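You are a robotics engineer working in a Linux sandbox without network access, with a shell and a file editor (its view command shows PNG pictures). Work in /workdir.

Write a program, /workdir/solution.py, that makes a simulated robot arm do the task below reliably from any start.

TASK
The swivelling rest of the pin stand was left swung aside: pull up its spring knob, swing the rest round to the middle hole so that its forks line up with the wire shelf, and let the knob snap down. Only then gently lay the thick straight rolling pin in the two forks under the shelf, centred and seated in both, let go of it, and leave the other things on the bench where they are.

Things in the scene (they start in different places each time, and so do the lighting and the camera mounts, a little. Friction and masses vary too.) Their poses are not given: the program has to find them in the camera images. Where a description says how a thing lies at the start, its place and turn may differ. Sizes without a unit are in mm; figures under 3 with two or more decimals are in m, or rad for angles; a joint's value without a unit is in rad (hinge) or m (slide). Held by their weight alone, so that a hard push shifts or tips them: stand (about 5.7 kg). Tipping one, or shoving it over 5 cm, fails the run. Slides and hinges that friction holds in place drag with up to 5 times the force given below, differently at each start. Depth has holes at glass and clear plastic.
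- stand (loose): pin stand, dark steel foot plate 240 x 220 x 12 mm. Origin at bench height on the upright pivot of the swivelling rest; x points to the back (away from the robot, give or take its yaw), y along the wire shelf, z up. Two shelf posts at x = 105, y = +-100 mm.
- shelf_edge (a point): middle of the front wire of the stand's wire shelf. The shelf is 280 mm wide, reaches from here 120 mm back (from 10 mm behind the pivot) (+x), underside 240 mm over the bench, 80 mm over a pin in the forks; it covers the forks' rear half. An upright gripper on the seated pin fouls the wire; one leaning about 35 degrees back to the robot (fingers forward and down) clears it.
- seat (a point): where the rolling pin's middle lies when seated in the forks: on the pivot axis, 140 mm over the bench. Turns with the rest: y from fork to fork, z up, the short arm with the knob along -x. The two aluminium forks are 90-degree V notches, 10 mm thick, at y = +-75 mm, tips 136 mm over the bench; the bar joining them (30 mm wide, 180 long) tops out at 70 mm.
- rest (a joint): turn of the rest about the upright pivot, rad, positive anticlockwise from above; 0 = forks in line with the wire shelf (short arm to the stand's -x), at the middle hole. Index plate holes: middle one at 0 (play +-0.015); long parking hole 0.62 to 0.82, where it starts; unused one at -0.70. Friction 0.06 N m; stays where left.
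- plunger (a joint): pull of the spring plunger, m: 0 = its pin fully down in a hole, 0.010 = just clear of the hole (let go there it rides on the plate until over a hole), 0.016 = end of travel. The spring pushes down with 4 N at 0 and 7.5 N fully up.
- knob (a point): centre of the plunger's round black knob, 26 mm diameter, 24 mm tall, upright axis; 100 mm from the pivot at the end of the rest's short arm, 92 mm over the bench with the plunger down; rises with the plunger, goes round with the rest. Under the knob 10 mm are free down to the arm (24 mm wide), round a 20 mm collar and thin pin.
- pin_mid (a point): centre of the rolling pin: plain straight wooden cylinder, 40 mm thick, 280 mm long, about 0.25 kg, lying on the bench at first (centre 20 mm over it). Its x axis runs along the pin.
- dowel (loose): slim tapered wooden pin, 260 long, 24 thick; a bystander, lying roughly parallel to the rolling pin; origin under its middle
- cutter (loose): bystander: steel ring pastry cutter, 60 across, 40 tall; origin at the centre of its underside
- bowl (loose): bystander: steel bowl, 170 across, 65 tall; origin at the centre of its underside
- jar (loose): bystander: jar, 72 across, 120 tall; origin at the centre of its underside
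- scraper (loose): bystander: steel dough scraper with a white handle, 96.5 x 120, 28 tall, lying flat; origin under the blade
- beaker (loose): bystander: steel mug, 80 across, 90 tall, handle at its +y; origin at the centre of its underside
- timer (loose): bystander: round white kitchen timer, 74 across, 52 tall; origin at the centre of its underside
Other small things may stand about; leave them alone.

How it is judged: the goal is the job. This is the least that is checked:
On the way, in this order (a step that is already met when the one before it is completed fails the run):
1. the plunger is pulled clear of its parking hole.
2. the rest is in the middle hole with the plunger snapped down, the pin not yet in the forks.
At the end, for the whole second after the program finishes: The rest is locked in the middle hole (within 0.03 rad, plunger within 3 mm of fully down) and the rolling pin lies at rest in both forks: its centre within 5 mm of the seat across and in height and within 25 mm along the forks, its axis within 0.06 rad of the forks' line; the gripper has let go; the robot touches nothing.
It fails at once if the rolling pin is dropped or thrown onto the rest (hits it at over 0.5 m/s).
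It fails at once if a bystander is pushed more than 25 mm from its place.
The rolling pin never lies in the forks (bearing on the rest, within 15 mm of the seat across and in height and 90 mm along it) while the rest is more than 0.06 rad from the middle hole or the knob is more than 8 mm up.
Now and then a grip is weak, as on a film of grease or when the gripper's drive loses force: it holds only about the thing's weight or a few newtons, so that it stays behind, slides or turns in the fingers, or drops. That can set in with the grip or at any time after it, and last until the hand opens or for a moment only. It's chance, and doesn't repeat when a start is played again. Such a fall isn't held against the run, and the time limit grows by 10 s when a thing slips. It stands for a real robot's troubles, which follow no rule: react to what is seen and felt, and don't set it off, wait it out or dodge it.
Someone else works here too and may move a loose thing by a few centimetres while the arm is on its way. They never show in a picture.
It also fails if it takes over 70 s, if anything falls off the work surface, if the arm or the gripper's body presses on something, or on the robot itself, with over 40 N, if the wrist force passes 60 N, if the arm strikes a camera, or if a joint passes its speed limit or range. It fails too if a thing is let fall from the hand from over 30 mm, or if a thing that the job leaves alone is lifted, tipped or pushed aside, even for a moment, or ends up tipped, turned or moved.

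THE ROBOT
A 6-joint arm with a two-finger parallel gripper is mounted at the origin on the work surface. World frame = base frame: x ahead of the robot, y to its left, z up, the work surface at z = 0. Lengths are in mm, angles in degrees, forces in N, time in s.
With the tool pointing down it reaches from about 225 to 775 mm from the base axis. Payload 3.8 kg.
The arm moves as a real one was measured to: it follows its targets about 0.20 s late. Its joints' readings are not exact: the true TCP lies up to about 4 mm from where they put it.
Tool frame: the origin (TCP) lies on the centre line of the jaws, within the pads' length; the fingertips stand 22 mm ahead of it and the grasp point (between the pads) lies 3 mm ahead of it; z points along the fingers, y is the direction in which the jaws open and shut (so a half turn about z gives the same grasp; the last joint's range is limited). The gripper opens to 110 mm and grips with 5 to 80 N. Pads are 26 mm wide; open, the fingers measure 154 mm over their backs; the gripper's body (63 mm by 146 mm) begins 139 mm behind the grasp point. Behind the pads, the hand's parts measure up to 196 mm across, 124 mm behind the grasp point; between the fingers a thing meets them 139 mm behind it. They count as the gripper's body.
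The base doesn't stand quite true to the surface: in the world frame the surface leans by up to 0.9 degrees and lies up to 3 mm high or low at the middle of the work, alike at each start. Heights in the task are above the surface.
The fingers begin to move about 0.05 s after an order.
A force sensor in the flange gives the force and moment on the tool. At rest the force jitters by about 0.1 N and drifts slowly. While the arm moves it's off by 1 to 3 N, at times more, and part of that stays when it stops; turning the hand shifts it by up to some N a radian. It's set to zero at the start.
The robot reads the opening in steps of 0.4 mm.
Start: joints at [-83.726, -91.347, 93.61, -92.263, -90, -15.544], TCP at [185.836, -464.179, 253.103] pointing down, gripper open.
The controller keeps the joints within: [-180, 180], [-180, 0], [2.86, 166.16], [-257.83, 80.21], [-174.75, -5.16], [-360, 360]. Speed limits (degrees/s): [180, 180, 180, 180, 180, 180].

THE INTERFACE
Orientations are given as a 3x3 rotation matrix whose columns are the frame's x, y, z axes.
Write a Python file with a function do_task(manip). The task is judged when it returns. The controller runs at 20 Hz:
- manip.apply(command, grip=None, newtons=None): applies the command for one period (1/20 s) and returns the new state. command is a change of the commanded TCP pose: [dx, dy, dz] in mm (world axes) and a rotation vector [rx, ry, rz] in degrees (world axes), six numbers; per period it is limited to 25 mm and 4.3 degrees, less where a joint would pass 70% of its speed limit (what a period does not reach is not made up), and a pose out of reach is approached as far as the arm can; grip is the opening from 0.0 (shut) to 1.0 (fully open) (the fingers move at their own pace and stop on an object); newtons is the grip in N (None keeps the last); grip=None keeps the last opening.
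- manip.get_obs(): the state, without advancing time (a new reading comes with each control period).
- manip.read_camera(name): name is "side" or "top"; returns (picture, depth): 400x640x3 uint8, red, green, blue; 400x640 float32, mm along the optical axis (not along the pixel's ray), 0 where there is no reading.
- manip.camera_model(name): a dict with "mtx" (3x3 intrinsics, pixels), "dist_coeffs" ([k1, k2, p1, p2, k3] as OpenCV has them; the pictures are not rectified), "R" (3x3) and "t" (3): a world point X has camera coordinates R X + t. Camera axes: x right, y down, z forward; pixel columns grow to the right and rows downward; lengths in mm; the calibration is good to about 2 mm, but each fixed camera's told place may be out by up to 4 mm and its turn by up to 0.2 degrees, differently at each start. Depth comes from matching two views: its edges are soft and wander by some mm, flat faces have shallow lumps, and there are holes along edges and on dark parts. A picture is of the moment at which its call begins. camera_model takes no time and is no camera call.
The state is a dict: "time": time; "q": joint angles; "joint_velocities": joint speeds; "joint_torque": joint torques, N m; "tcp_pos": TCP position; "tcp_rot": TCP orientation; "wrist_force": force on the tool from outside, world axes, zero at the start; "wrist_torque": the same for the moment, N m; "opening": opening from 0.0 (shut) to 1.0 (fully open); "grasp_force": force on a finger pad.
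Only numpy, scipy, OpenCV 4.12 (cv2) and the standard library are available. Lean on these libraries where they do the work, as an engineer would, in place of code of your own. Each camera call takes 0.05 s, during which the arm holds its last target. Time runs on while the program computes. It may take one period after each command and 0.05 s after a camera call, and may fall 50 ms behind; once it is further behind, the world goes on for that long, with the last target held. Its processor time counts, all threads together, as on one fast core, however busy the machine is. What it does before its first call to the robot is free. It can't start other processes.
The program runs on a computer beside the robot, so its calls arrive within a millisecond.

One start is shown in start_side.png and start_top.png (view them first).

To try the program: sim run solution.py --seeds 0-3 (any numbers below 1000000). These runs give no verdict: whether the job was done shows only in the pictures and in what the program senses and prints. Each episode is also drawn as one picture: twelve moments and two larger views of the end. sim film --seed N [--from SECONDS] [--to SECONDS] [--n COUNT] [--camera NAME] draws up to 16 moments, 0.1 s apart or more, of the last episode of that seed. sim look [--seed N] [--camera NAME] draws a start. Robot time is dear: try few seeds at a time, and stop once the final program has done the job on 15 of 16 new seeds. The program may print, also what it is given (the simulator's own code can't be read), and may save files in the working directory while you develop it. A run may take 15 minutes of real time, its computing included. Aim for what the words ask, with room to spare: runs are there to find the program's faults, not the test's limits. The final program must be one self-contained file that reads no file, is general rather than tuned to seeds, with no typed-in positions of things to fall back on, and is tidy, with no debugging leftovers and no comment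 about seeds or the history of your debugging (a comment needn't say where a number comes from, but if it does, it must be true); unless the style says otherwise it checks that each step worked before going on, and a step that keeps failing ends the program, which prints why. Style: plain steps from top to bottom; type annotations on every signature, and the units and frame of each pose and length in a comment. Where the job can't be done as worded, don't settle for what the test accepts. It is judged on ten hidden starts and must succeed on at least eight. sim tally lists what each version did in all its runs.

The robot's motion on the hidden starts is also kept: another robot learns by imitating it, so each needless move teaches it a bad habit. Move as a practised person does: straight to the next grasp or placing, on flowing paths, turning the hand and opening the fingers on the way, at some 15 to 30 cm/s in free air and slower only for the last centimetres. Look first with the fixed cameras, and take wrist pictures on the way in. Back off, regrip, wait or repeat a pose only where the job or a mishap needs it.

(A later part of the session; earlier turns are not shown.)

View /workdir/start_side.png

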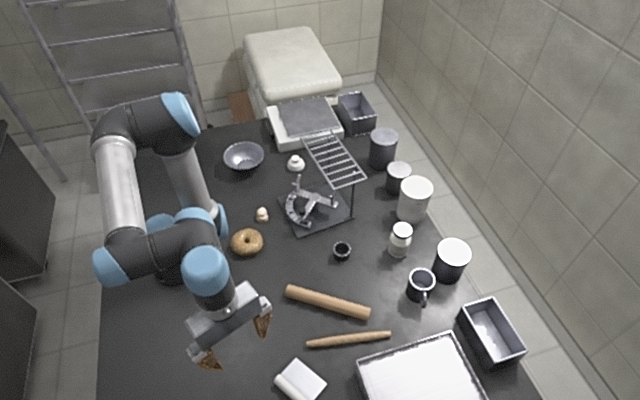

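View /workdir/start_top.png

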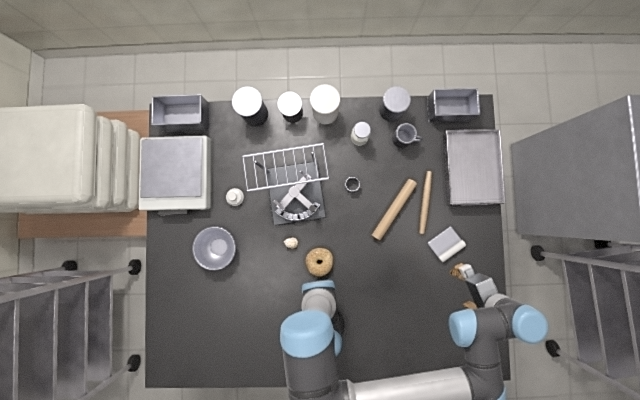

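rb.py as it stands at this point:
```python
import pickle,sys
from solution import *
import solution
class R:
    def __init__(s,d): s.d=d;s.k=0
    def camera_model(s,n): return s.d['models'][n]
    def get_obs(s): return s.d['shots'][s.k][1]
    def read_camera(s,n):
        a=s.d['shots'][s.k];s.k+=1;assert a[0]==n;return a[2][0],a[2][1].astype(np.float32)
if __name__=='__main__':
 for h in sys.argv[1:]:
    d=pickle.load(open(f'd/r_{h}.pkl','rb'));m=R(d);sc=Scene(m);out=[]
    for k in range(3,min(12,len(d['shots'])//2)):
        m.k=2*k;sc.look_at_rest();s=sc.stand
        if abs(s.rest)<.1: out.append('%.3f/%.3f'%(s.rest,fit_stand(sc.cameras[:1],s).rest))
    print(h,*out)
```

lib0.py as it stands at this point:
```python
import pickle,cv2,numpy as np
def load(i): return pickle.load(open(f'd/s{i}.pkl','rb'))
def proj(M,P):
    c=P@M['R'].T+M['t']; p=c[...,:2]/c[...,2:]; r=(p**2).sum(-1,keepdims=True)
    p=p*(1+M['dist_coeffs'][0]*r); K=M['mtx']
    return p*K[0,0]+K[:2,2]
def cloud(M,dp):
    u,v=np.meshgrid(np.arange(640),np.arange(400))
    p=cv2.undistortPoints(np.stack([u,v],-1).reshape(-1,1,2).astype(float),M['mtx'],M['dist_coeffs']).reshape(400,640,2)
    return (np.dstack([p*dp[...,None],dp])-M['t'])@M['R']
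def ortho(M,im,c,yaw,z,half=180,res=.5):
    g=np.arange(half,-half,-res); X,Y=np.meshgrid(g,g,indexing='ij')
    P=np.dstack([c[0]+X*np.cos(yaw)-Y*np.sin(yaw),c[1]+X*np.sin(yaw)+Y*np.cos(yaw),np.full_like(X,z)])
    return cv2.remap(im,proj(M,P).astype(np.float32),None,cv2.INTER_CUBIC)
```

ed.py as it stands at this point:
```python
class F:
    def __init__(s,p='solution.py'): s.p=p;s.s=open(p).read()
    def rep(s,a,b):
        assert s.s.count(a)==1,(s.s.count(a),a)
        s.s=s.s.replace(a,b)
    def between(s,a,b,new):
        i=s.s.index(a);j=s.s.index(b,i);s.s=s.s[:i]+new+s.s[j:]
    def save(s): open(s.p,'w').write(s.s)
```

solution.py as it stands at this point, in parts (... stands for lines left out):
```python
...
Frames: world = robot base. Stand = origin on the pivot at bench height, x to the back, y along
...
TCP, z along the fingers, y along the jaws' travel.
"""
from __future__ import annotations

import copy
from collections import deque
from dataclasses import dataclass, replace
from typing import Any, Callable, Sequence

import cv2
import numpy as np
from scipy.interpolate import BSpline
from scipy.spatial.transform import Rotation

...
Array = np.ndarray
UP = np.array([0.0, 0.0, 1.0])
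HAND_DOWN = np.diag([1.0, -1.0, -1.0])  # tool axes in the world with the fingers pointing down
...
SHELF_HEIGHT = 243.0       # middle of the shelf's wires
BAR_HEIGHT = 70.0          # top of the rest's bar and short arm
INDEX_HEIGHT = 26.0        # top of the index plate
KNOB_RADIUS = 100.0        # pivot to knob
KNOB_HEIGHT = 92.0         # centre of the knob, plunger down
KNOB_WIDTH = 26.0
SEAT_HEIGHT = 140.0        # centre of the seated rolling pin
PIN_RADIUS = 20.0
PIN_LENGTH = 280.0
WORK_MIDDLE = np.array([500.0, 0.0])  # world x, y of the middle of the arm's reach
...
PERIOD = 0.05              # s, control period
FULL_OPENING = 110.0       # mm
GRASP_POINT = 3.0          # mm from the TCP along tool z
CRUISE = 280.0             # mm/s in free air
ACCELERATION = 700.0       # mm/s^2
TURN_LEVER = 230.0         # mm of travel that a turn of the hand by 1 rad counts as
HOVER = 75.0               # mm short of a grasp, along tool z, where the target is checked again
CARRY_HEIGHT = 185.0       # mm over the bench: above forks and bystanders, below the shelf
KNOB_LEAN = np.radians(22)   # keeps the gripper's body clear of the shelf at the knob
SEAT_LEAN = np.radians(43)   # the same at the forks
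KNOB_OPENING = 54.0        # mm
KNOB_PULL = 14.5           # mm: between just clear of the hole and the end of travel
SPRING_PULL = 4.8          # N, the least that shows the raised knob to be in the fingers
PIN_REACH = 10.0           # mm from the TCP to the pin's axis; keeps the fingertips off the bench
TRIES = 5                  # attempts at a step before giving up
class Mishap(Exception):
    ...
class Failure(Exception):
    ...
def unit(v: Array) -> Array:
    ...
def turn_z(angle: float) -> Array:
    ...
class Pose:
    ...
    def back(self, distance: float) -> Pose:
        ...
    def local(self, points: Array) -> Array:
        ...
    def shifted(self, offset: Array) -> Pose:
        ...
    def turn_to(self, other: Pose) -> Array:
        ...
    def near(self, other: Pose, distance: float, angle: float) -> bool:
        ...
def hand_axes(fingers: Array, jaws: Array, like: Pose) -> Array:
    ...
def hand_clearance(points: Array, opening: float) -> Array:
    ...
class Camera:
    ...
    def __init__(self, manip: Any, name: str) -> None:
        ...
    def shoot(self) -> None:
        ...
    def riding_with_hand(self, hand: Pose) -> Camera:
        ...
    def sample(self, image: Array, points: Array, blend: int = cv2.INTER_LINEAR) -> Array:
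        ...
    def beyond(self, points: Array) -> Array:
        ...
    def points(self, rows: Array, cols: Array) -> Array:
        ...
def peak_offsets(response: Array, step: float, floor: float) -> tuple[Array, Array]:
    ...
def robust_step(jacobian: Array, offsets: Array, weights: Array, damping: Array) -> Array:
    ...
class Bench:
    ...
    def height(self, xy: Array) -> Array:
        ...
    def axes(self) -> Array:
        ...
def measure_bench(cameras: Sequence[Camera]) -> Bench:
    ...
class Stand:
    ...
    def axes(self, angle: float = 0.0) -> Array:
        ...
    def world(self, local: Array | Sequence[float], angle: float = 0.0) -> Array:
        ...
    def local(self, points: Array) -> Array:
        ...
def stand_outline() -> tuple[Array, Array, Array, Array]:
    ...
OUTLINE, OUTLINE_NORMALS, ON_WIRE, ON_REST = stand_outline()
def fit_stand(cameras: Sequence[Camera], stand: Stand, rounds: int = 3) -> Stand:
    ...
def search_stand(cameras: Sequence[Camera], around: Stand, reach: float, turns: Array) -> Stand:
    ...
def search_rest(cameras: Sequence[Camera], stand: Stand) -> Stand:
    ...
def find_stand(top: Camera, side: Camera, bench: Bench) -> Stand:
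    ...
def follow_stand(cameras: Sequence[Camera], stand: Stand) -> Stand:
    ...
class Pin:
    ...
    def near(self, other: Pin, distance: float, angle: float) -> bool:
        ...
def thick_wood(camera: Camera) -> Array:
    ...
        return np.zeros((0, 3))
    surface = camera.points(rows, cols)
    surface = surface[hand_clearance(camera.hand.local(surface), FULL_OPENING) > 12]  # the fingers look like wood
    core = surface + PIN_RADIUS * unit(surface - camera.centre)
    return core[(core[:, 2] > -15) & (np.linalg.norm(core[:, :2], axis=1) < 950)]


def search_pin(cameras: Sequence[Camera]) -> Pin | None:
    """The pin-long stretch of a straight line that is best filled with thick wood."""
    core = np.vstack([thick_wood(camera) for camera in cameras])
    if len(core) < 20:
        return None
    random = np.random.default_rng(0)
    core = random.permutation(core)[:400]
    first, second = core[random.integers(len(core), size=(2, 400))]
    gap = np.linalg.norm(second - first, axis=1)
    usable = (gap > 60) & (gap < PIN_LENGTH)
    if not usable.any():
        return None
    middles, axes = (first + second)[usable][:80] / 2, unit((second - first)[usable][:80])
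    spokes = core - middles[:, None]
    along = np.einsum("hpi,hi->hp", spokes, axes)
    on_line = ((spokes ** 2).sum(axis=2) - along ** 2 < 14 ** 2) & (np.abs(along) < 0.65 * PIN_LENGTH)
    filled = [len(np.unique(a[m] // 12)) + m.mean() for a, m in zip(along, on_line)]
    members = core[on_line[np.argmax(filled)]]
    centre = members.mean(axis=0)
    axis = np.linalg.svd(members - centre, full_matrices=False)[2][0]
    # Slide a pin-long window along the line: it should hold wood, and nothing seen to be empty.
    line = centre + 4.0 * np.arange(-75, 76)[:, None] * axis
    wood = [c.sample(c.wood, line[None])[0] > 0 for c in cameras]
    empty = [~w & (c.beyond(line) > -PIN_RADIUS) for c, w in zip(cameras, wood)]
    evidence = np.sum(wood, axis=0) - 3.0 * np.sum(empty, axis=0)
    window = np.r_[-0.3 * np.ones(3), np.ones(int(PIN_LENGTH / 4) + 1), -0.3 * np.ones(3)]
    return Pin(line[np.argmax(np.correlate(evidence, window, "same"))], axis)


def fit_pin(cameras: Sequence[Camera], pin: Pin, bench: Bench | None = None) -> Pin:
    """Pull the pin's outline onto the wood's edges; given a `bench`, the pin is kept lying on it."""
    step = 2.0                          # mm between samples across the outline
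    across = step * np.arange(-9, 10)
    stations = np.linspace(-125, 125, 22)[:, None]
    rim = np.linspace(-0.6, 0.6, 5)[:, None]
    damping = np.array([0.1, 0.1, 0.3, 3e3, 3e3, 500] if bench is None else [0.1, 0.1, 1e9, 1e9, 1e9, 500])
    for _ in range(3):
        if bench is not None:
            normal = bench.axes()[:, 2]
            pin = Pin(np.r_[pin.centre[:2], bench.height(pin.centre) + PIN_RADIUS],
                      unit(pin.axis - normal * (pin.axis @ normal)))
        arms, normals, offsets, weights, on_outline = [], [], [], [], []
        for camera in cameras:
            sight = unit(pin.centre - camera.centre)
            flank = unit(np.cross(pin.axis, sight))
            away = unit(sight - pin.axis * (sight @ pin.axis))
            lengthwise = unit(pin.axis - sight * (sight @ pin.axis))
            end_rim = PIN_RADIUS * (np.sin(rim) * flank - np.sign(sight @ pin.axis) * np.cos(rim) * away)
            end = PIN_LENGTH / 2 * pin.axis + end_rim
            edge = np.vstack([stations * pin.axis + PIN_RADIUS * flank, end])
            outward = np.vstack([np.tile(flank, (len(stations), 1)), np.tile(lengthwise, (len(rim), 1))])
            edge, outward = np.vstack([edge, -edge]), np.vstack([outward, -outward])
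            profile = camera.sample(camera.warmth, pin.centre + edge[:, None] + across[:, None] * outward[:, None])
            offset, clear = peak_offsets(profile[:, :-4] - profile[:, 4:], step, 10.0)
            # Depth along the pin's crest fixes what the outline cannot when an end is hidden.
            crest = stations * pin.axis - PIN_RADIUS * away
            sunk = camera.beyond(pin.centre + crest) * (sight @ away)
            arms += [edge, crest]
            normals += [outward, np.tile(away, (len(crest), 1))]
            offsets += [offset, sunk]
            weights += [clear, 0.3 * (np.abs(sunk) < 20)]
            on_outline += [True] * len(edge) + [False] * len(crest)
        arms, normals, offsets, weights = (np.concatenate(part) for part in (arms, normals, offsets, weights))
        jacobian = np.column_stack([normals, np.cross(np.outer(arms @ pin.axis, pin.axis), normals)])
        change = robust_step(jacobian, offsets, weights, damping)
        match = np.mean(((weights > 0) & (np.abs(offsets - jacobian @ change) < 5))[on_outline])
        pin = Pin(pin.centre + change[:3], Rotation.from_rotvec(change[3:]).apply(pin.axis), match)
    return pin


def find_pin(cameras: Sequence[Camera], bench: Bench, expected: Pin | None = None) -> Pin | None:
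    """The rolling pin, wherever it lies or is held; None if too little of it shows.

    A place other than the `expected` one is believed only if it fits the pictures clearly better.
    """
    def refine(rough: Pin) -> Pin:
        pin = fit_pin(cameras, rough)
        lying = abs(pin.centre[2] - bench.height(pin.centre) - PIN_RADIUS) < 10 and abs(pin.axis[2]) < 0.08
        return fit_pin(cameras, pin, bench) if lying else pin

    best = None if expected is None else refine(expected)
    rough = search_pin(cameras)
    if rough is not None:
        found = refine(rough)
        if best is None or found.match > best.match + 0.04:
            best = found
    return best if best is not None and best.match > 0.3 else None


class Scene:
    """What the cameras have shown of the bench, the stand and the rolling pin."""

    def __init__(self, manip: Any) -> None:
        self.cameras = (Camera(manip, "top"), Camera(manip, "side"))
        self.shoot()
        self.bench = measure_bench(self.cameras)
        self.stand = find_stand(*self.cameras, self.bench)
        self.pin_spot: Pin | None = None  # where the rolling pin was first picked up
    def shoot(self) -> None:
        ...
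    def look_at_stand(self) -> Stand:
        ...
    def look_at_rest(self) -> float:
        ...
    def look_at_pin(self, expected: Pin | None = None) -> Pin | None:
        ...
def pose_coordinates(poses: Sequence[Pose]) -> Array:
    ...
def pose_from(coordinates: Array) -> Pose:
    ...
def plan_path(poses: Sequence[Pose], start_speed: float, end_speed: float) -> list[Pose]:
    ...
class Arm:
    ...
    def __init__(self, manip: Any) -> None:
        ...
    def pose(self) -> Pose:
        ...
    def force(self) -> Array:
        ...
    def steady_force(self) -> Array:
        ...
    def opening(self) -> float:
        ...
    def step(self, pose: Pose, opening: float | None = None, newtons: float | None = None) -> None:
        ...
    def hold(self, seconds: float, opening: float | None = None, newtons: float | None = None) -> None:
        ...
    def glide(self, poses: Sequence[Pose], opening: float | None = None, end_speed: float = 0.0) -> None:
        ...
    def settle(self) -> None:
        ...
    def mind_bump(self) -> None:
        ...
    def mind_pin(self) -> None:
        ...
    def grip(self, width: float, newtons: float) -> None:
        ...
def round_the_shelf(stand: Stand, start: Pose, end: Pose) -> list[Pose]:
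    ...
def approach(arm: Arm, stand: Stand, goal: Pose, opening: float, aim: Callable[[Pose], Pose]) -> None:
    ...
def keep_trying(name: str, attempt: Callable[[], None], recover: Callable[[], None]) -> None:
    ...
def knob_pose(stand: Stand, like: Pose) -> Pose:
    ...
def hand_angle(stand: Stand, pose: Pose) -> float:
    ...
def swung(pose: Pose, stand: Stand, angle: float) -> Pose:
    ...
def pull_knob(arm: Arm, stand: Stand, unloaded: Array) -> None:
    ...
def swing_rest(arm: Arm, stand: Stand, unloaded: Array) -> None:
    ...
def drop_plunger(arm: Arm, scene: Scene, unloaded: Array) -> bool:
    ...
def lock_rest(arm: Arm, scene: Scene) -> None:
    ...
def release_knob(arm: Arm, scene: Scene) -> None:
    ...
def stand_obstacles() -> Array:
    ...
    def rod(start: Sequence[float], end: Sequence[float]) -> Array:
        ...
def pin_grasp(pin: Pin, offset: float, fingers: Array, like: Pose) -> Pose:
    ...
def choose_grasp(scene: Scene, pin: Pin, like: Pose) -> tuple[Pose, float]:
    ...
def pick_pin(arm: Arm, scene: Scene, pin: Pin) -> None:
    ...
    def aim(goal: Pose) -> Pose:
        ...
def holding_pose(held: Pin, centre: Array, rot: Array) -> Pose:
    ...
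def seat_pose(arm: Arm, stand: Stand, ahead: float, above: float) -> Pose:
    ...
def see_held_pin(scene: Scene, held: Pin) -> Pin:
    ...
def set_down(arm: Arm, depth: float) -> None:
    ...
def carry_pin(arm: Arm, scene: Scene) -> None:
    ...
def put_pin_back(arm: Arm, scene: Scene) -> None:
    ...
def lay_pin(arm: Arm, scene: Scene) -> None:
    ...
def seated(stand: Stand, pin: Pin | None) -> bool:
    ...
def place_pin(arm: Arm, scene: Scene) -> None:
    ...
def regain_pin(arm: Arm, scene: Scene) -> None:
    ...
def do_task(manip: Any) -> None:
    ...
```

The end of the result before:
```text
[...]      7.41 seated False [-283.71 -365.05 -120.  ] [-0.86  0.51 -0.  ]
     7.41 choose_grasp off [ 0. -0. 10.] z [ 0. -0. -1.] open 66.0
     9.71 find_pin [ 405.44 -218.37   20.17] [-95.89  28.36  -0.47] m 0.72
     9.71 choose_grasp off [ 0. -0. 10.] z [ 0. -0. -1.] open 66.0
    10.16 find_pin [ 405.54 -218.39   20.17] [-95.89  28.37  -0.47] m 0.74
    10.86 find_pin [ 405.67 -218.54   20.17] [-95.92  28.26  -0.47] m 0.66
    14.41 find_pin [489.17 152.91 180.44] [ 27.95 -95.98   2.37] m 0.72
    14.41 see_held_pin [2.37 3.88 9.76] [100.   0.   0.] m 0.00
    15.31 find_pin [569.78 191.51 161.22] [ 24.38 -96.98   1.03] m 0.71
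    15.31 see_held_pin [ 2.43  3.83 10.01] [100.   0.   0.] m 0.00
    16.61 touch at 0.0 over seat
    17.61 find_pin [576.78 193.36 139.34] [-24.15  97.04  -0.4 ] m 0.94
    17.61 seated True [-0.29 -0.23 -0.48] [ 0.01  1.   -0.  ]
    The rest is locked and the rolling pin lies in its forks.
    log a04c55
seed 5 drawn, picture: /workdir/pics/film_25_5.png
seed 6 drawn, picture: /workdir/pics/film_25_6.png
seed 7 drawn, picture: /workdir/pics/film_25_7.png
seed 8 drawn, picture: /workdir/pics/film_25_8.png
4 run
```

```bash
cd /workdir; cat > inj.sh <<'E'
# name seed  list of (event, periods after, opening mm, periods)
cat solution.py dbg_tail.py > dbg_$1.py
cat >> dbg_$1.py <<F
PLAN=$3
def INJECT(s,c,g,n):
    for name,after,op,dur in PLAN:
        i=[i for e,i in s.ev if e==name]
        if i:
            k=len(s.log)-i[0]-after
            if 0<=k<dur: g=op/110
            if k==dur and g is None: g=0.0
    return c,g,n
F
sim run dbg_$1.py --seeds $2 | grep -v see_held
E
(bash inj.sh a 11 "[('swing_rest',3,28,3),('carry_pin',25,46,3)]" > o_a; ) &
(bash inj.sh b 12 "[('swing_rest',14,28,3),('lay_pin',1,48,3)]" > o_b; ) &
(bash inj.sh c 13 "[('drop_plunger',0,28,12),('set_down',1,46,3)]" > o_c; ) & wait; cat o_a o_b o_c
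```

```text
seed 11: ran (23.75 s, 0.1 s of it while the program computed)
  peaks (forces smoothed over 0.04 s; joint_speed as a share of its limit): {'wrist_N': 10.86, 'joint_speed': 0.37}
  printed:
     0.20 find_stand [639.5  251.46] yaw -0.085 rest 0.651 m 0.76
    Locking the rest: the knob slipped down in the fingers
     6.00 rest 0.605
     8.80 rest 0.043
     9.40 drop_plunger entered True
     9.50 rest 0.003
     9.50 find_pin [ 513.68 -110.46   20.06] [-1.79 99.98  0.01] m 0.93
     9.50 seated False [ -94.65 -371.25 -120.  ] [-0.1   0.99  0.  ]
     9.50 choose_grasp off [-0.  0. 10.] z [-0.  0. -1.] open 66.0
    12.15 find_pin [ 513.74 -108.02   20.06] [ -0.97 100.     0.01] m 0.69
    12.70 find_pin [ 513.43 -112.82   20.06] [-1.46 99.99  0.01] m 0.64
    Placing the pin: the rolling pin slipped out of the fingers
    14.75 find_pin [ 509.35 -113.56   20.04] [   0.94 -100.     -0.01] m 0.66
    15.00 find_pin [ 509.19 -114.01   20.04] [  1.01 -99.99  -0.01] m 0.70
    15.00 find_pin [ 509.14 -114.04   20.04] [-1.03 99.99  0.01] m 0.69
    15.00 seated False [ -98.87 -375.2  -120.  ] [-0.09  1.   -0.  ]
    15.00 choose_grasp off [-0. -0. 10.] z [-0.  0. -1.] open 66.0
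    15.80 find_pin [ 508.72 -110.09   20.03] [-1.46 99.99  0.01] m 0.62
    19.10 find_pin [543.19 243.6  180.56] [ -9.01 -99.56   2.51] m 0.87
    20.00 find_pin [630.78 253.13 161.52] [ -9.45 -99.54   1.5 ] m 0.81
    21.45 touch at -1.9 over seat
    22.45 find_pin [637.92 252.54 138.74] [10.21 99.48 -0.44] m 0.95
    22.45 seated True [-0.84  1.03 -2.13] [ 0.02  1.   -0.01]
    The rest is locked and the rolling pin lies in its forks.
    log ca95b4
seed 11 drawn, picture: /workdir/pics/film_28_11.png
1 run
seed 12: ran (26.87 s, 0.33 s of it while the program computed)
  peaks (forces smoothed over 0.04 s; joint_speed as a share of its limit): {'wrist_N': 19.48, 'joint_speed': 0.39}
  printed:
     0.38 find_stand [538.68 134.94] yaw -0.021 rest 0.687 m 0.77
    Locking the rest: the knob slipped down in the fingers
     6.17 rest 0.259
     9.28 rest -0.021
     9.88 drop_plunger entered True
     9.97 rest -0.008
     9.97 find_pin [ 511.86 -369.94   20.44] [-96.38 -26.64  -0.72] m 1.00
     9.97 seated False [ -16.27 -505.34 -120.  ] [-0.96 -0.29  0.  ]
     9.97 choose_grasp off [ 0. -0. 10.] z [ 0.01  0.   -1.  ] open 66.0
    12.72 find_pin [ 513.53 -370.42   20.46] [-96.25 -27.1   -0.72] m 0.68
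    13.28 find_pin [ 513.44 -370.27   20.46] [-96.22 -27.23  -0.72] m 0.57
    17.32 find_pin [446.47 122.6  181.66] [ 6.3  99.79 -1.74] m 0.88
    Placing the pin: the rolling pin slipped out of the fingers
    18.77 find_pin [504.59 138.56  86.71] [ 3.93 99.92  0.59] m 0.96
    19.02 find_pin [504.3  139.04  86.19] [ 3.82 99.93 -0.15] m 0.97
    19.02 find_pin [504.26 139.01  86.24] [ 3.78 99.93 -0.17] m 0.97
    19.02 seated False [-33.83   3.3  -53.66] [ 0.02  1.   -0.  ]
    19.02 choose_grasp off [40.  0. 10.] z [ 0.48 -0.02 -0.88] open 66.0
    19.82 find_pin [503.28 139.05  87.25] [ 3.76 99.92 -1.03] m 0.90
    20.38 find_pin [503.88 138.32  88.96] [ 4.11 99.92 -0.15] m 0.72
    22.27 find_pin [450.11 137.55 183.35] [ 3.71 99.93  1.04] m 0.84
    23.18 find_pin [529.3  135.43 162.66] [ 3.11 99.95  0.81] m 0.82
    24.52 touch at 0.1 over seat
    25.52 find_pin [536.85 135.77 139.49] [ 2.71 99.96 -0.83] m 0.93
    25.52 seated True [-0.76  0.68 -0.68] [ 0.01  1.   -0.01]
    The rest is locked and the rolling pin lies in its forks.
    log c6d166
seed 12 drawn, picture: /workdir/pics/film_27_12.png
1 run
seed 13: ran (19.09 s, 0.39 s of it while the program computed)
  peaks (forces smoothed over 0.04 s; joint_speed as a share of its limit): {'wrist_N': 11.07, 'joint_speed': 0.36}; upsets: ['pin was moved 32 mm at 1.8 s']
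  printed:
     0.42 find_stand [616.05 204.94] yaw 0.016 rest 0.642 m 0.78
     6.82 rest -0.006
     7.07 drop_plunger entered False
     7.17 rest -0.023
     7.17 find_pin [ 424.44 -227.34   19.35] [ 12.42 -99.23   0.01] m 0.82
     7.17 seated False [-198.4  -429.15 -120.  ] [ 0.11 -0.99 -0.  ]
     7.17 choose_grasp off [-0. -0. 10.] z [ 0. -0. -1.] open 66.0
     9.97 find_pin [ 425.57 -236.92   19.35] [ 12.89 -99.17   0.01] m 0.54
     9.97 choose_grasp off [-0. -0. 10.] z [ 0. -0. -1.] open 66.0
    10.32 find_pin [ 419.31 -189.03   19.34] [-12.72  99.19  -0.01] m 0.61
    10.32 choose_grasp off [-0.  0. 10.] z [ 0. -0. -1.] open 66.0
    10.97 find_pin [ 419.21 -188.85   19.34] [-12.76  99.18  -0.01] m 0.62
    11.67 find_pin [ 419.43 -189.02   19.34] [-12.46  99.22  -0.01] m 0.61
    15.07 find_pin [526.19 183.17 182.75] [  0.68 -99.95   3.  ] m 0.87
    15.97 find_pin [607.43 204.42 161.69] [  0.41 -99.97   2.23] m 0.79
    16.72 touch at 7.8 over seat
    17.72 find_pin [614.62 203.99 139.93] [ 0.97 99.99 -0.91] m 0.99
    17.72 seated True [-0.55 -0.84 -0.96] [ 0.03  1.   -0.01]
    The rest is locked and the rolling pin lies in its forks.
    log c0ca29
seed 13 drawn, picture: /workdir/pics/film_26_13.png
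1 run
```

```bash
cd /workdir; cat > shots.py <<'E'
import pickle,cv2,numpy as np,sys
d=pickle.load(open(f'd/r_{sys.argv[1]}.pkl','rb'));K=[int(k) for k in sys.argv[2:]]
from rb import *
m=R(d);sc=Scene(m);rows=[[],[]]
import lib0
for k in K:
    m.k=2*k;sc.shoot();r=search_pin(sc.cameras);p=find_pin(sc.cameras,sc.bench);print(k,d['shots'][2*k][1]['time'],r,p)
    for j,c in enumerate(sc.cameras):
        im=d['shots'][2*k+j][2][0][...,::-1].copy();im[c.wood>0,1]=255;im=cv2.resize(im,None,fx=2.4,fy=2.4)
        if p:
          for u,v in lib0.proj(dict(R=c.rot,t=-c.rot@c.centre,mtx=c.mtx,dist_coeffs=c.dist),p.centre+np.linspace(-140,140,30)[:,None]*p.axis)*2.4+.7: cv2.circle(im,(int(u),int(v)),1,(0,0,255))
        rows[j].append(im[300:900,560:1200])
cv2.imwrite('pics/a.png',np.vstack([np.hstack(r) for r in rows]))
E
python3 shots.py c0ca29 4 5 6
```

View /workdir/pics/a.png

```text
4 7.0667 Pin(centre=array([ 424.76082697, -234.02610544,   18.1181677 ]), axis=array([ 0.12298425, -0.99231794, -0.01341567]), match=0.0) Pin(centre=array([ 424.25675985, -227.08244054,   19.39335107]), axis=array([ 1.24461613e-01, -9.92224402e-01,  2.05723333e-04]), match=np.float64(0.8240740740740741))
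5 9.8667 Pin(centre=array([ 425.47161373, -237.02488542,   20.40394644]), axis=array([ 0.12494767, -0.99200509,  0.01771943]), match=0.0) Pin(centre=array([ 425.62226406, -237.12907793,   19.39536143]), axis=array([ 1.29161398e-01, -9.91623560e-01,  2.18804519e-04]), match=np.float64(0.5462962962962963))
6 10.2167 Pin(centre=array([ 419.28747422, -187.59804421,   18.800484  ]), axis=array([-0.12517331,  0.99203723, -0.01392025]), match=0.0) Pin(centre=array([ 419.35648264, -188.92495114,   19.38399189]), axis=array([-1.26090127e-01,  9.92018765e-01, -2.21880685e-04]), match=np.float64(0.6111111111111112))
```

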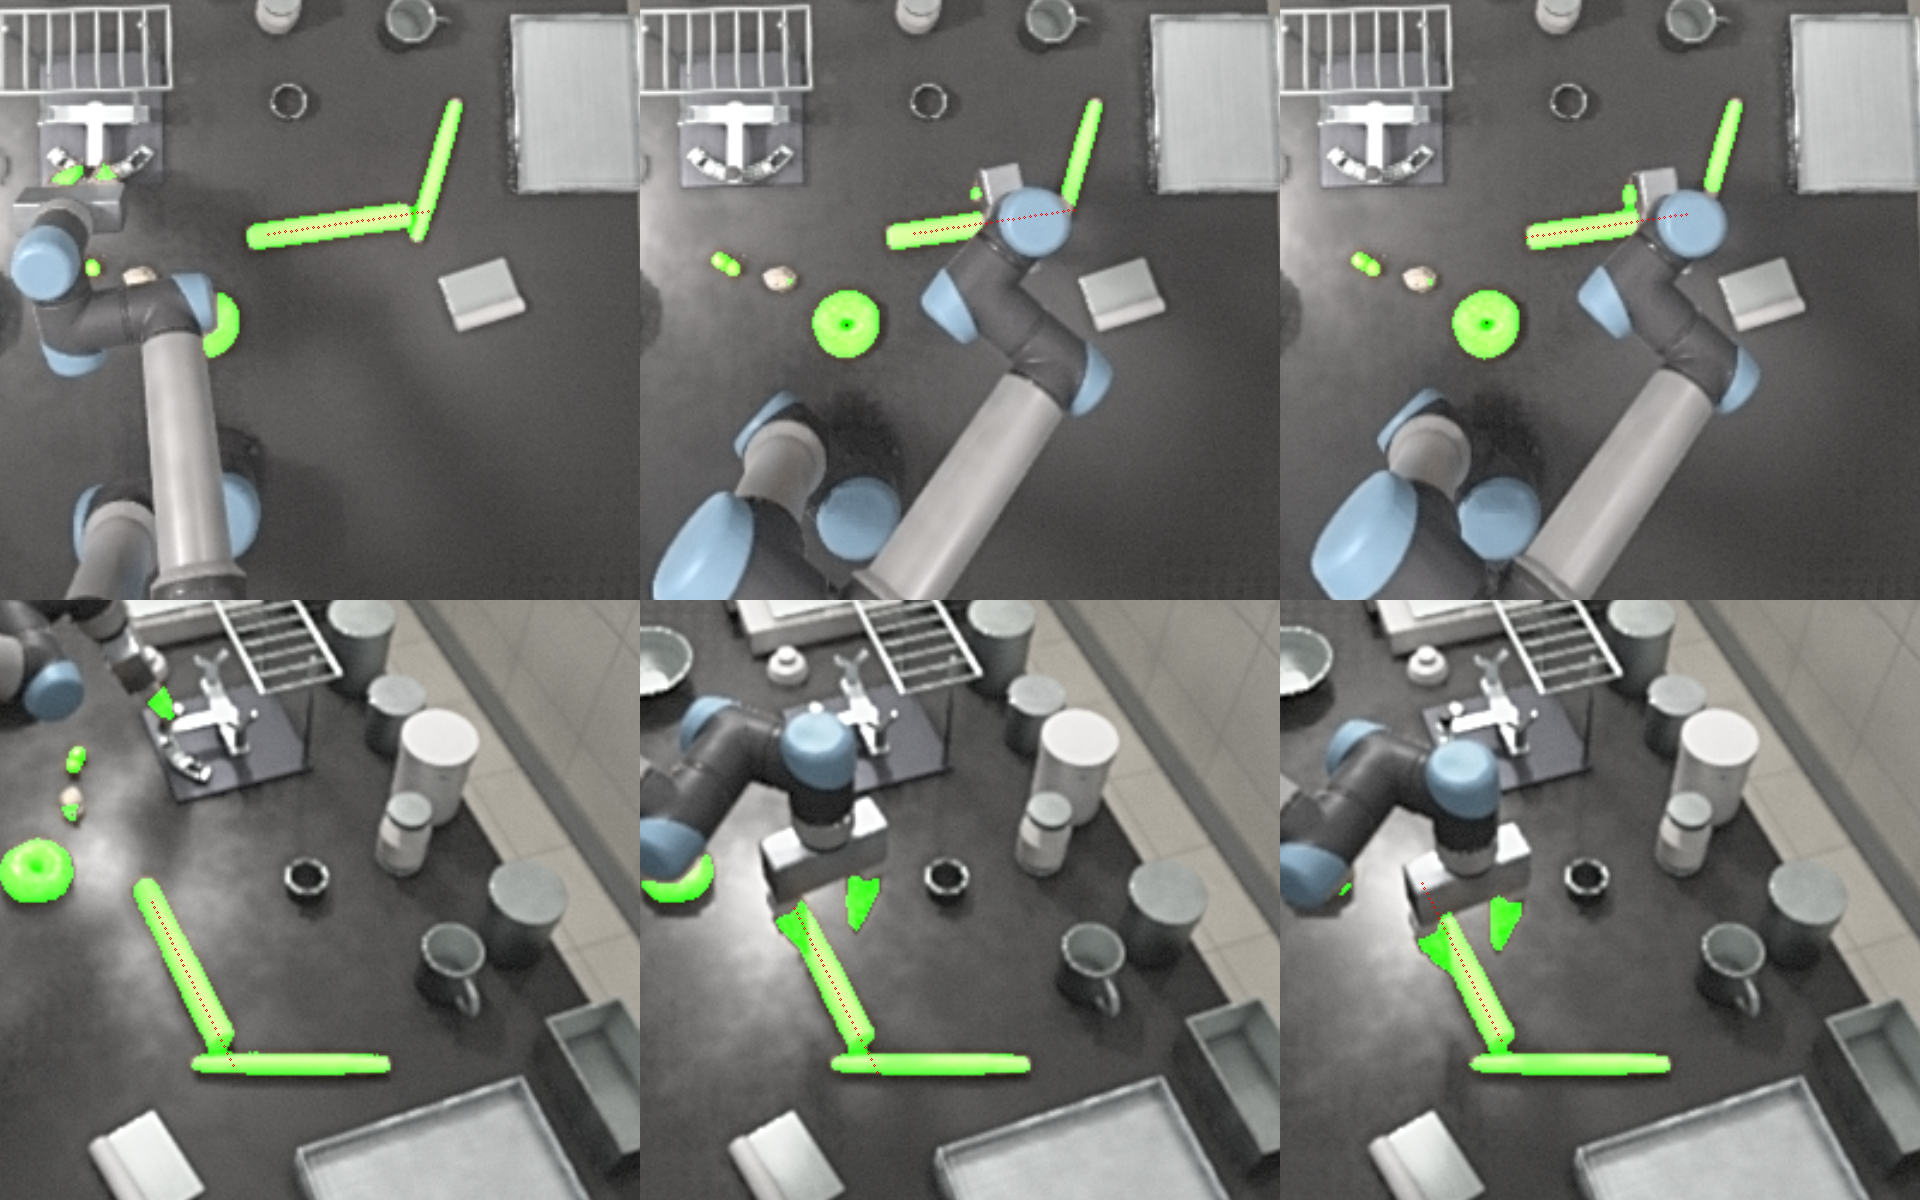

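```bash
cd /workdir; python3 - <<'E'
from ed import F
f=F()
f.between("    # Slide a pin-long","    window = np.r_",'''    # Slide a pin-long window along the line: it should hold wood, and nothing seen to be empty.
    # Wood that goes on sideways may be the dowel lying across the line, and counts neither way.
    line = centre + 4.0 * np.arange(-75, 76)[:, None] * axis
    evidence = np.zeros(len(line))
    for camera in cameras:
        flank = (PIN_RADIUS + 8) * unit(np.cross(axis, centre - camera.centre))
        wood, left, right = camera.sample(camera.wood, np.array([line, line + flank, line - flank])) > 0
        evidence += 1.0 * (wood & ~left & ~right) - 3.0 * (~wood & (camera.beyond(line) > -PIN_RADIUS))
''')
f.save()
E
cat > rep.py <<'E'
import glob,pickle
from rb import *
np.set_printoptions(precision=0,suppress=True)
for p in sorted(glob.glob('d/r_*.pkl')):
    d=pickle.load(open(p,'rb'));m=R(d);sc=Scene(m);out=[]
    for k in range(0,min(14,len(d['shots'])//2)):
        m.k=2*k;sc.shoot();q=find_pin(sc.cameras,sc.bench)
        out.append('None' if q is None else '%d,%d,%d'%tuple(q.centre))
    print(p[4:10],*out)
E
OMP_NUM_THREADS=1 python3 rep.py
```

```text
0eff6d 465,-126,19 465,-128,19 464,-127,19 465,-127,19 464,-127,19 464,-128,19 577,-330,3 563,76,183 647,93,162 655,94,139
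50ce8a 601,-134,20 600,-134,20 601,-134,20 600,-134,20 600,-134,20 601,-134,20 485,-326,-3 622,237,162 629,237,137
648bf2 533,-120,20 521,-98,20 520,-98,20 520,-98,20 521,-98,20 521,-98,20 446,142,183 525,170,163 532,171,143
662cdd 564,-348,20 564,-348,20 564,-348,20 564,-348,20 581,-357,20 580,-357,20 580,-358,20 528,240,184 605,250,162 614,251,138
6e73da 575,-182,20 575,-182,20 576,-182,20 576,-182,20 576,-183,20 576,-182,20 576,-182,20 576,-182,20 576,-182,20 576,-182,20 576,-182,20
8361b2 461,-331,19 461,-330,19 461,-331,19 461,-331,19 461,-331,19 461,-331,19 None 550,280,162 557,283,136
a04c55 393,-230,20 395,-231,20 395,-231,20 393,-230,20 394,-231,20 405,-218,20 405,-218,20 405,-218,20 488,153,182 569,191,161 576,193,139
c0ca29 437,-164,19 419,-189,19 419,-188,19 419,-189,19 419,-189,19 419,-188,19 419,-188,19 419,-189,19 419,-188,19 525,182,187 607,203,163 614,204,139
c6d166 512,-369,20 511,-369,20 511,-369,20 512,-369,20 512,-369,20 511,-369,20 513,-370,20 513,-370,20 446,121,184 504,138,86 504,139,86 503,139,87 503,138,89 450,137,183
c7e7a6 385,-445,19 385,-445,19 385,-445,19 385,-445,19 385,-444,19 385,-445,19 384,-446,19 502,102,185 585,125,160 591,126,139
ca95b4 513,-108,20 513,-110,20 513,-111,20 513,-111,20 513,-110,20 513,-110,20 513,-108,20 510,-344,3 509,-112,20 509,-113,20 511,-343,0 542,242,185 631,252,161 637,252,138
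d5b1f3 420,-197,19 421,-197,19 421,-197,19 420,-197,19 421,-196,19 421,-196,19 540,141,181 627,149,160 634,150,139
ed75a3 574,-283,21 573,-284,21 573,-284,21 574,-284,21 574,-283,21 572,-284,21 573,-284,21 595,102,182 678,122,161 686,122,139
f1079f 512,-319,20 513,-318,20 513,-319,20 512,-319,20 513,-319,20 512,-319,20 512,-319,20 494,-329,20 494,-328,20 493,-328,20 493,-328,20 493,-328,20 493,-327,20 493,-327,20
```

```bash
cd /workdir; python3 - <<'E'
from ed import F
f=F()
f.between("def search_pin","    # Slide a pin-long",'''def wood_lines(cameras: Sequence[Camera]) -> Iterator[Pin]:
    """The few straight lines that are best filled with thick wood, each as a pin somewhere on it."""
    random = np.random.default_rng(0)
    core = random.permutation(np.vstack([thick_wood(camera) for camera in cameras]))[:400]
    for _ in range(3):
        if len(core) < 15:
            return
        first, second = core[random.integers(len(core), size=(2, 400))]
        gap = np.linalg.norm(second - first, axis=1)
        usable = np.flatnonzero((gap > 60) & (gap < PIN_LENGTH))[:60]
        if len(usable) == 0:
            return
        spokes = core - (first + second)[usable, None] / 2
        along = np.einsum("hpi,hi->hp", spokes, unit((second - first)[usable]))
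        on_line = ((spokes ** 2).sum(axis=2) - along ** 2 < 14 ** 2) & (np.abs(along) < 0.65 * PIN_LENGTH)
        best = on_line[np.argmax([len(np.unique(a[m] // 12)) + m.mean() for a, m in zip(along, on_line)])]
        centre = core[best].mean(axis=0)
        yield Pin(centre, np.linalg.svd(core[best] - centre, full_matrices=False)[2][0])
        core = core[~best]


def slide_pin(cameras: Sequence[Camera], pin: Pin) -> Pin:
    """Slide the pin along its axis to where it holds the most wood and nothing seen to be empty."""
''')
f.between("    # Slide a pin-long","\n\ndef fit_pin",'''    line = pin.centre + 4.0 * np.arange(-75, 76)[:, None] * pin.axis
    evidence = np.zeros(len(line))
    for camera in cameras:
        flank = (PIN_RADIUS + 8) * unit(np.cross(pin.axis, pin.centre - camera.centre))
        wood, left, right = camera.sample(camera.wood, np.array([line, line + flank, line - flank])) > 0
        # Wood that goes on sideways may be the dowel lying across the line, and counts neither way.
        evidence += 1.0 * (wood & ~left & ~right) - 3.0 * (~wood & (camera.beyond(line) > -PIN_RADIUS))
    window = np.r_[-0.3 * np.ones(3), np.ones(int(PIN_LENGTH / 4) + 1), -0.3 * np.ones(3)]
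    return Pin(line[np.argmax(np.correlate(evidence, window, "same"))], pin.axis)
''')
f.rep("Callable, Sequence","Callable, Iterator, Sequence")
f.rep('''        match = np.mean(((weights > 0) & (np.abs(offsets - jacobian @ change) < 5))[on_outline])
''','''        # A flank counts only with the one opposite it, which the slimmer dowel cannot offer.
        met = ((weights > 0) & (np.abs(offsets - jacobian @ change) < 5))[on_outline].reshape(len(cameras), 2, -1)
        match = (2 * met[..., :len(stations)].all(axis=1).sum() + met[..., len(stations):].sum()) / met.size
''')
f.between('''    best = None if expected is None''','''

class Scene''','''    best = Pin(np.zeros(3), UP) if expected is None else refine(expected)
    for line in wood_lines(cameras):
        found = refine(slide_pin(cameras, line))
        if found.match > best.match + 0.04:
            best = found
        if best.match > 0.45:
            break
    return best if best.match > 0.25 else None
''')
f.save()
E
cat > rep.py <<'E'
import glob,pickle,time
from rb import *
for p in sorted(glob.glob('d/r_*.pkl')):
    d=pickle.load(open(p,'rb'));m=R(d);sc=Scene(m);out=[];dw=0;T=0
    for k in range(3,min(14,len(d['shots'])//2)):
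        m.k=2*k;sc.shoot();t=time.process_time();q=find_pin(sc.cameras,sc.bench);T=max(T,time.process_time()-t)
        out.append('None' if q is None else '%d,%d,%d/%.2f'%(*q.centre,q.match))
        for l in wood_lines(sc.cameras):
            r=fit_pin(sc.cameras,slide_pin(sc.cameras,l))
            if q is not None and np.linalg.norm(r.centre-q.centre)>80: dw=max(dw,r.match,fit_pin(sc.cameras,r,sc.bench).match)
    print(p[4:10],'false %.2f t %.3f'%(dw,T),*out)
E
OMP_NUM_THREADS=1 python3 rep.py
```

```text
0eff6d false 0.06 t 0.016 465,-127,19/1.00 464,-127,19/1.00 464,-128,19/0.57 464,-128,19/0.43 563,76,183/0.56 647,93,162/0.56 655,94,139/0.96
50ce8a false 0.19 t 0.020 600,-134,20/1.00 600,-134,20/0.47 601,-134,20/0.42 535,220,182/0.55 622,237,162/0.55 629,237,137/0.91
648bf2 false 0.16 t 0.012 520,-98,20/1.00 521,-98,20/0.55 521,-98,20/0.54 446,142,183/0.55 525,170,163/0.55 532,171,143/0.88
662cdd false 0.20 t 0.032 564,-348,20/1.00 581,-357,20/0.49 580,-357,20/0.51 580,-358,20/0.35 528,240,184/0.68 605,250,162/0.53 614,251,138/0.88
6e73da false 0.17 t 0.019 576,-182,20/1.00 576,-183,20/1.00 576,-182,20/1.00 576,-182,20/1.00 576,-182,20/1.00 576,-182,20/0.99 576,-182,20/1.00 576,-182,20/1.00
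8361b2 false 0.21 t 0.019 461,-331,19/0.99 461,-327,19/0.41 461,-331,19/0.30 474,235,185/0.55 550,280,162/0.51 557,283,136/0.69
a04c55 false 0.19 t 0.012 393,-230,20/0.97 394,-231,20/0.98 405,-218,20/0.56 405,-218,20/0.60 405,-218,20/0.49 488,153,182/0.48 569,191,161/0.53 576,193,139/0.93
c0ca29 false 0.23 t 0.026 419,-189,19/0.96 419,-189,19/0.95 419,-188,19/0.34 419,-188,19/0.33 419,-189,19/0.36 419,-188,19/0.31 525,182,187/0.68 607,203,163/0.56 614,204,139/0.98
c6d166 false 0.12 t 0.025 512,-369,20/1.00 512,-369,20/1.00 511,-369,20/1.00 513,-370,20/0.45 513,-370,20/0.27 446,121,184/0.72 504,138,86/0.94 504,139,86/0.95 503,139,87/0.82 503,138,89/0.45 450,137,183/0.76
c7e7a6 false 0.20 t 0.029 385,-445,19/0.98 385,-444,19/0.98 385,-445,19/0.33 384,-446,19/0.27 502,102,185/0.61 585,125,160/0.58 591,126,139/0.91
ca95b4 false 0.10 t 0.029 513,-111,20/0.95 513,-110,20/0.93 513,-110,20/0.90 513,-108,20/0.64 513,-112,20/0.49 509,-112,20/0.54 509,-114,20/0.59 508,-109,20/0.44 542,242,185/0.75 631,252,161/0.68 637,252,138/0.91
d5b1f3 false 0.23 t 0.011 420,-197,19/0.99 421,-196,19/0.57 421,-196,19/0.45 540,141,181/0.55 627,149,160/0.53 634,150,139/0.92
ed75a3 false 0.23 t 0.014 574,-284,21/1.00 574,-283,21/1.00 572,-284,21/0.58 573,-284,21/0.59 595,102,182/0.50 678,122,161/0.52 686,122,139/0.89
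f1079f false 0.19 t 0.026 512,-319,20/0.96 513,-319,20/0.96 512,-319,20/0.98 512,-319,20/0.95 494,-329,20/0.50 494,-328,20/0.31 493,-328,20/0.26 493,-328,20/0.35 493,-328,20/0.35 493,-327,20/0.39 493,-327,20/0.30
```

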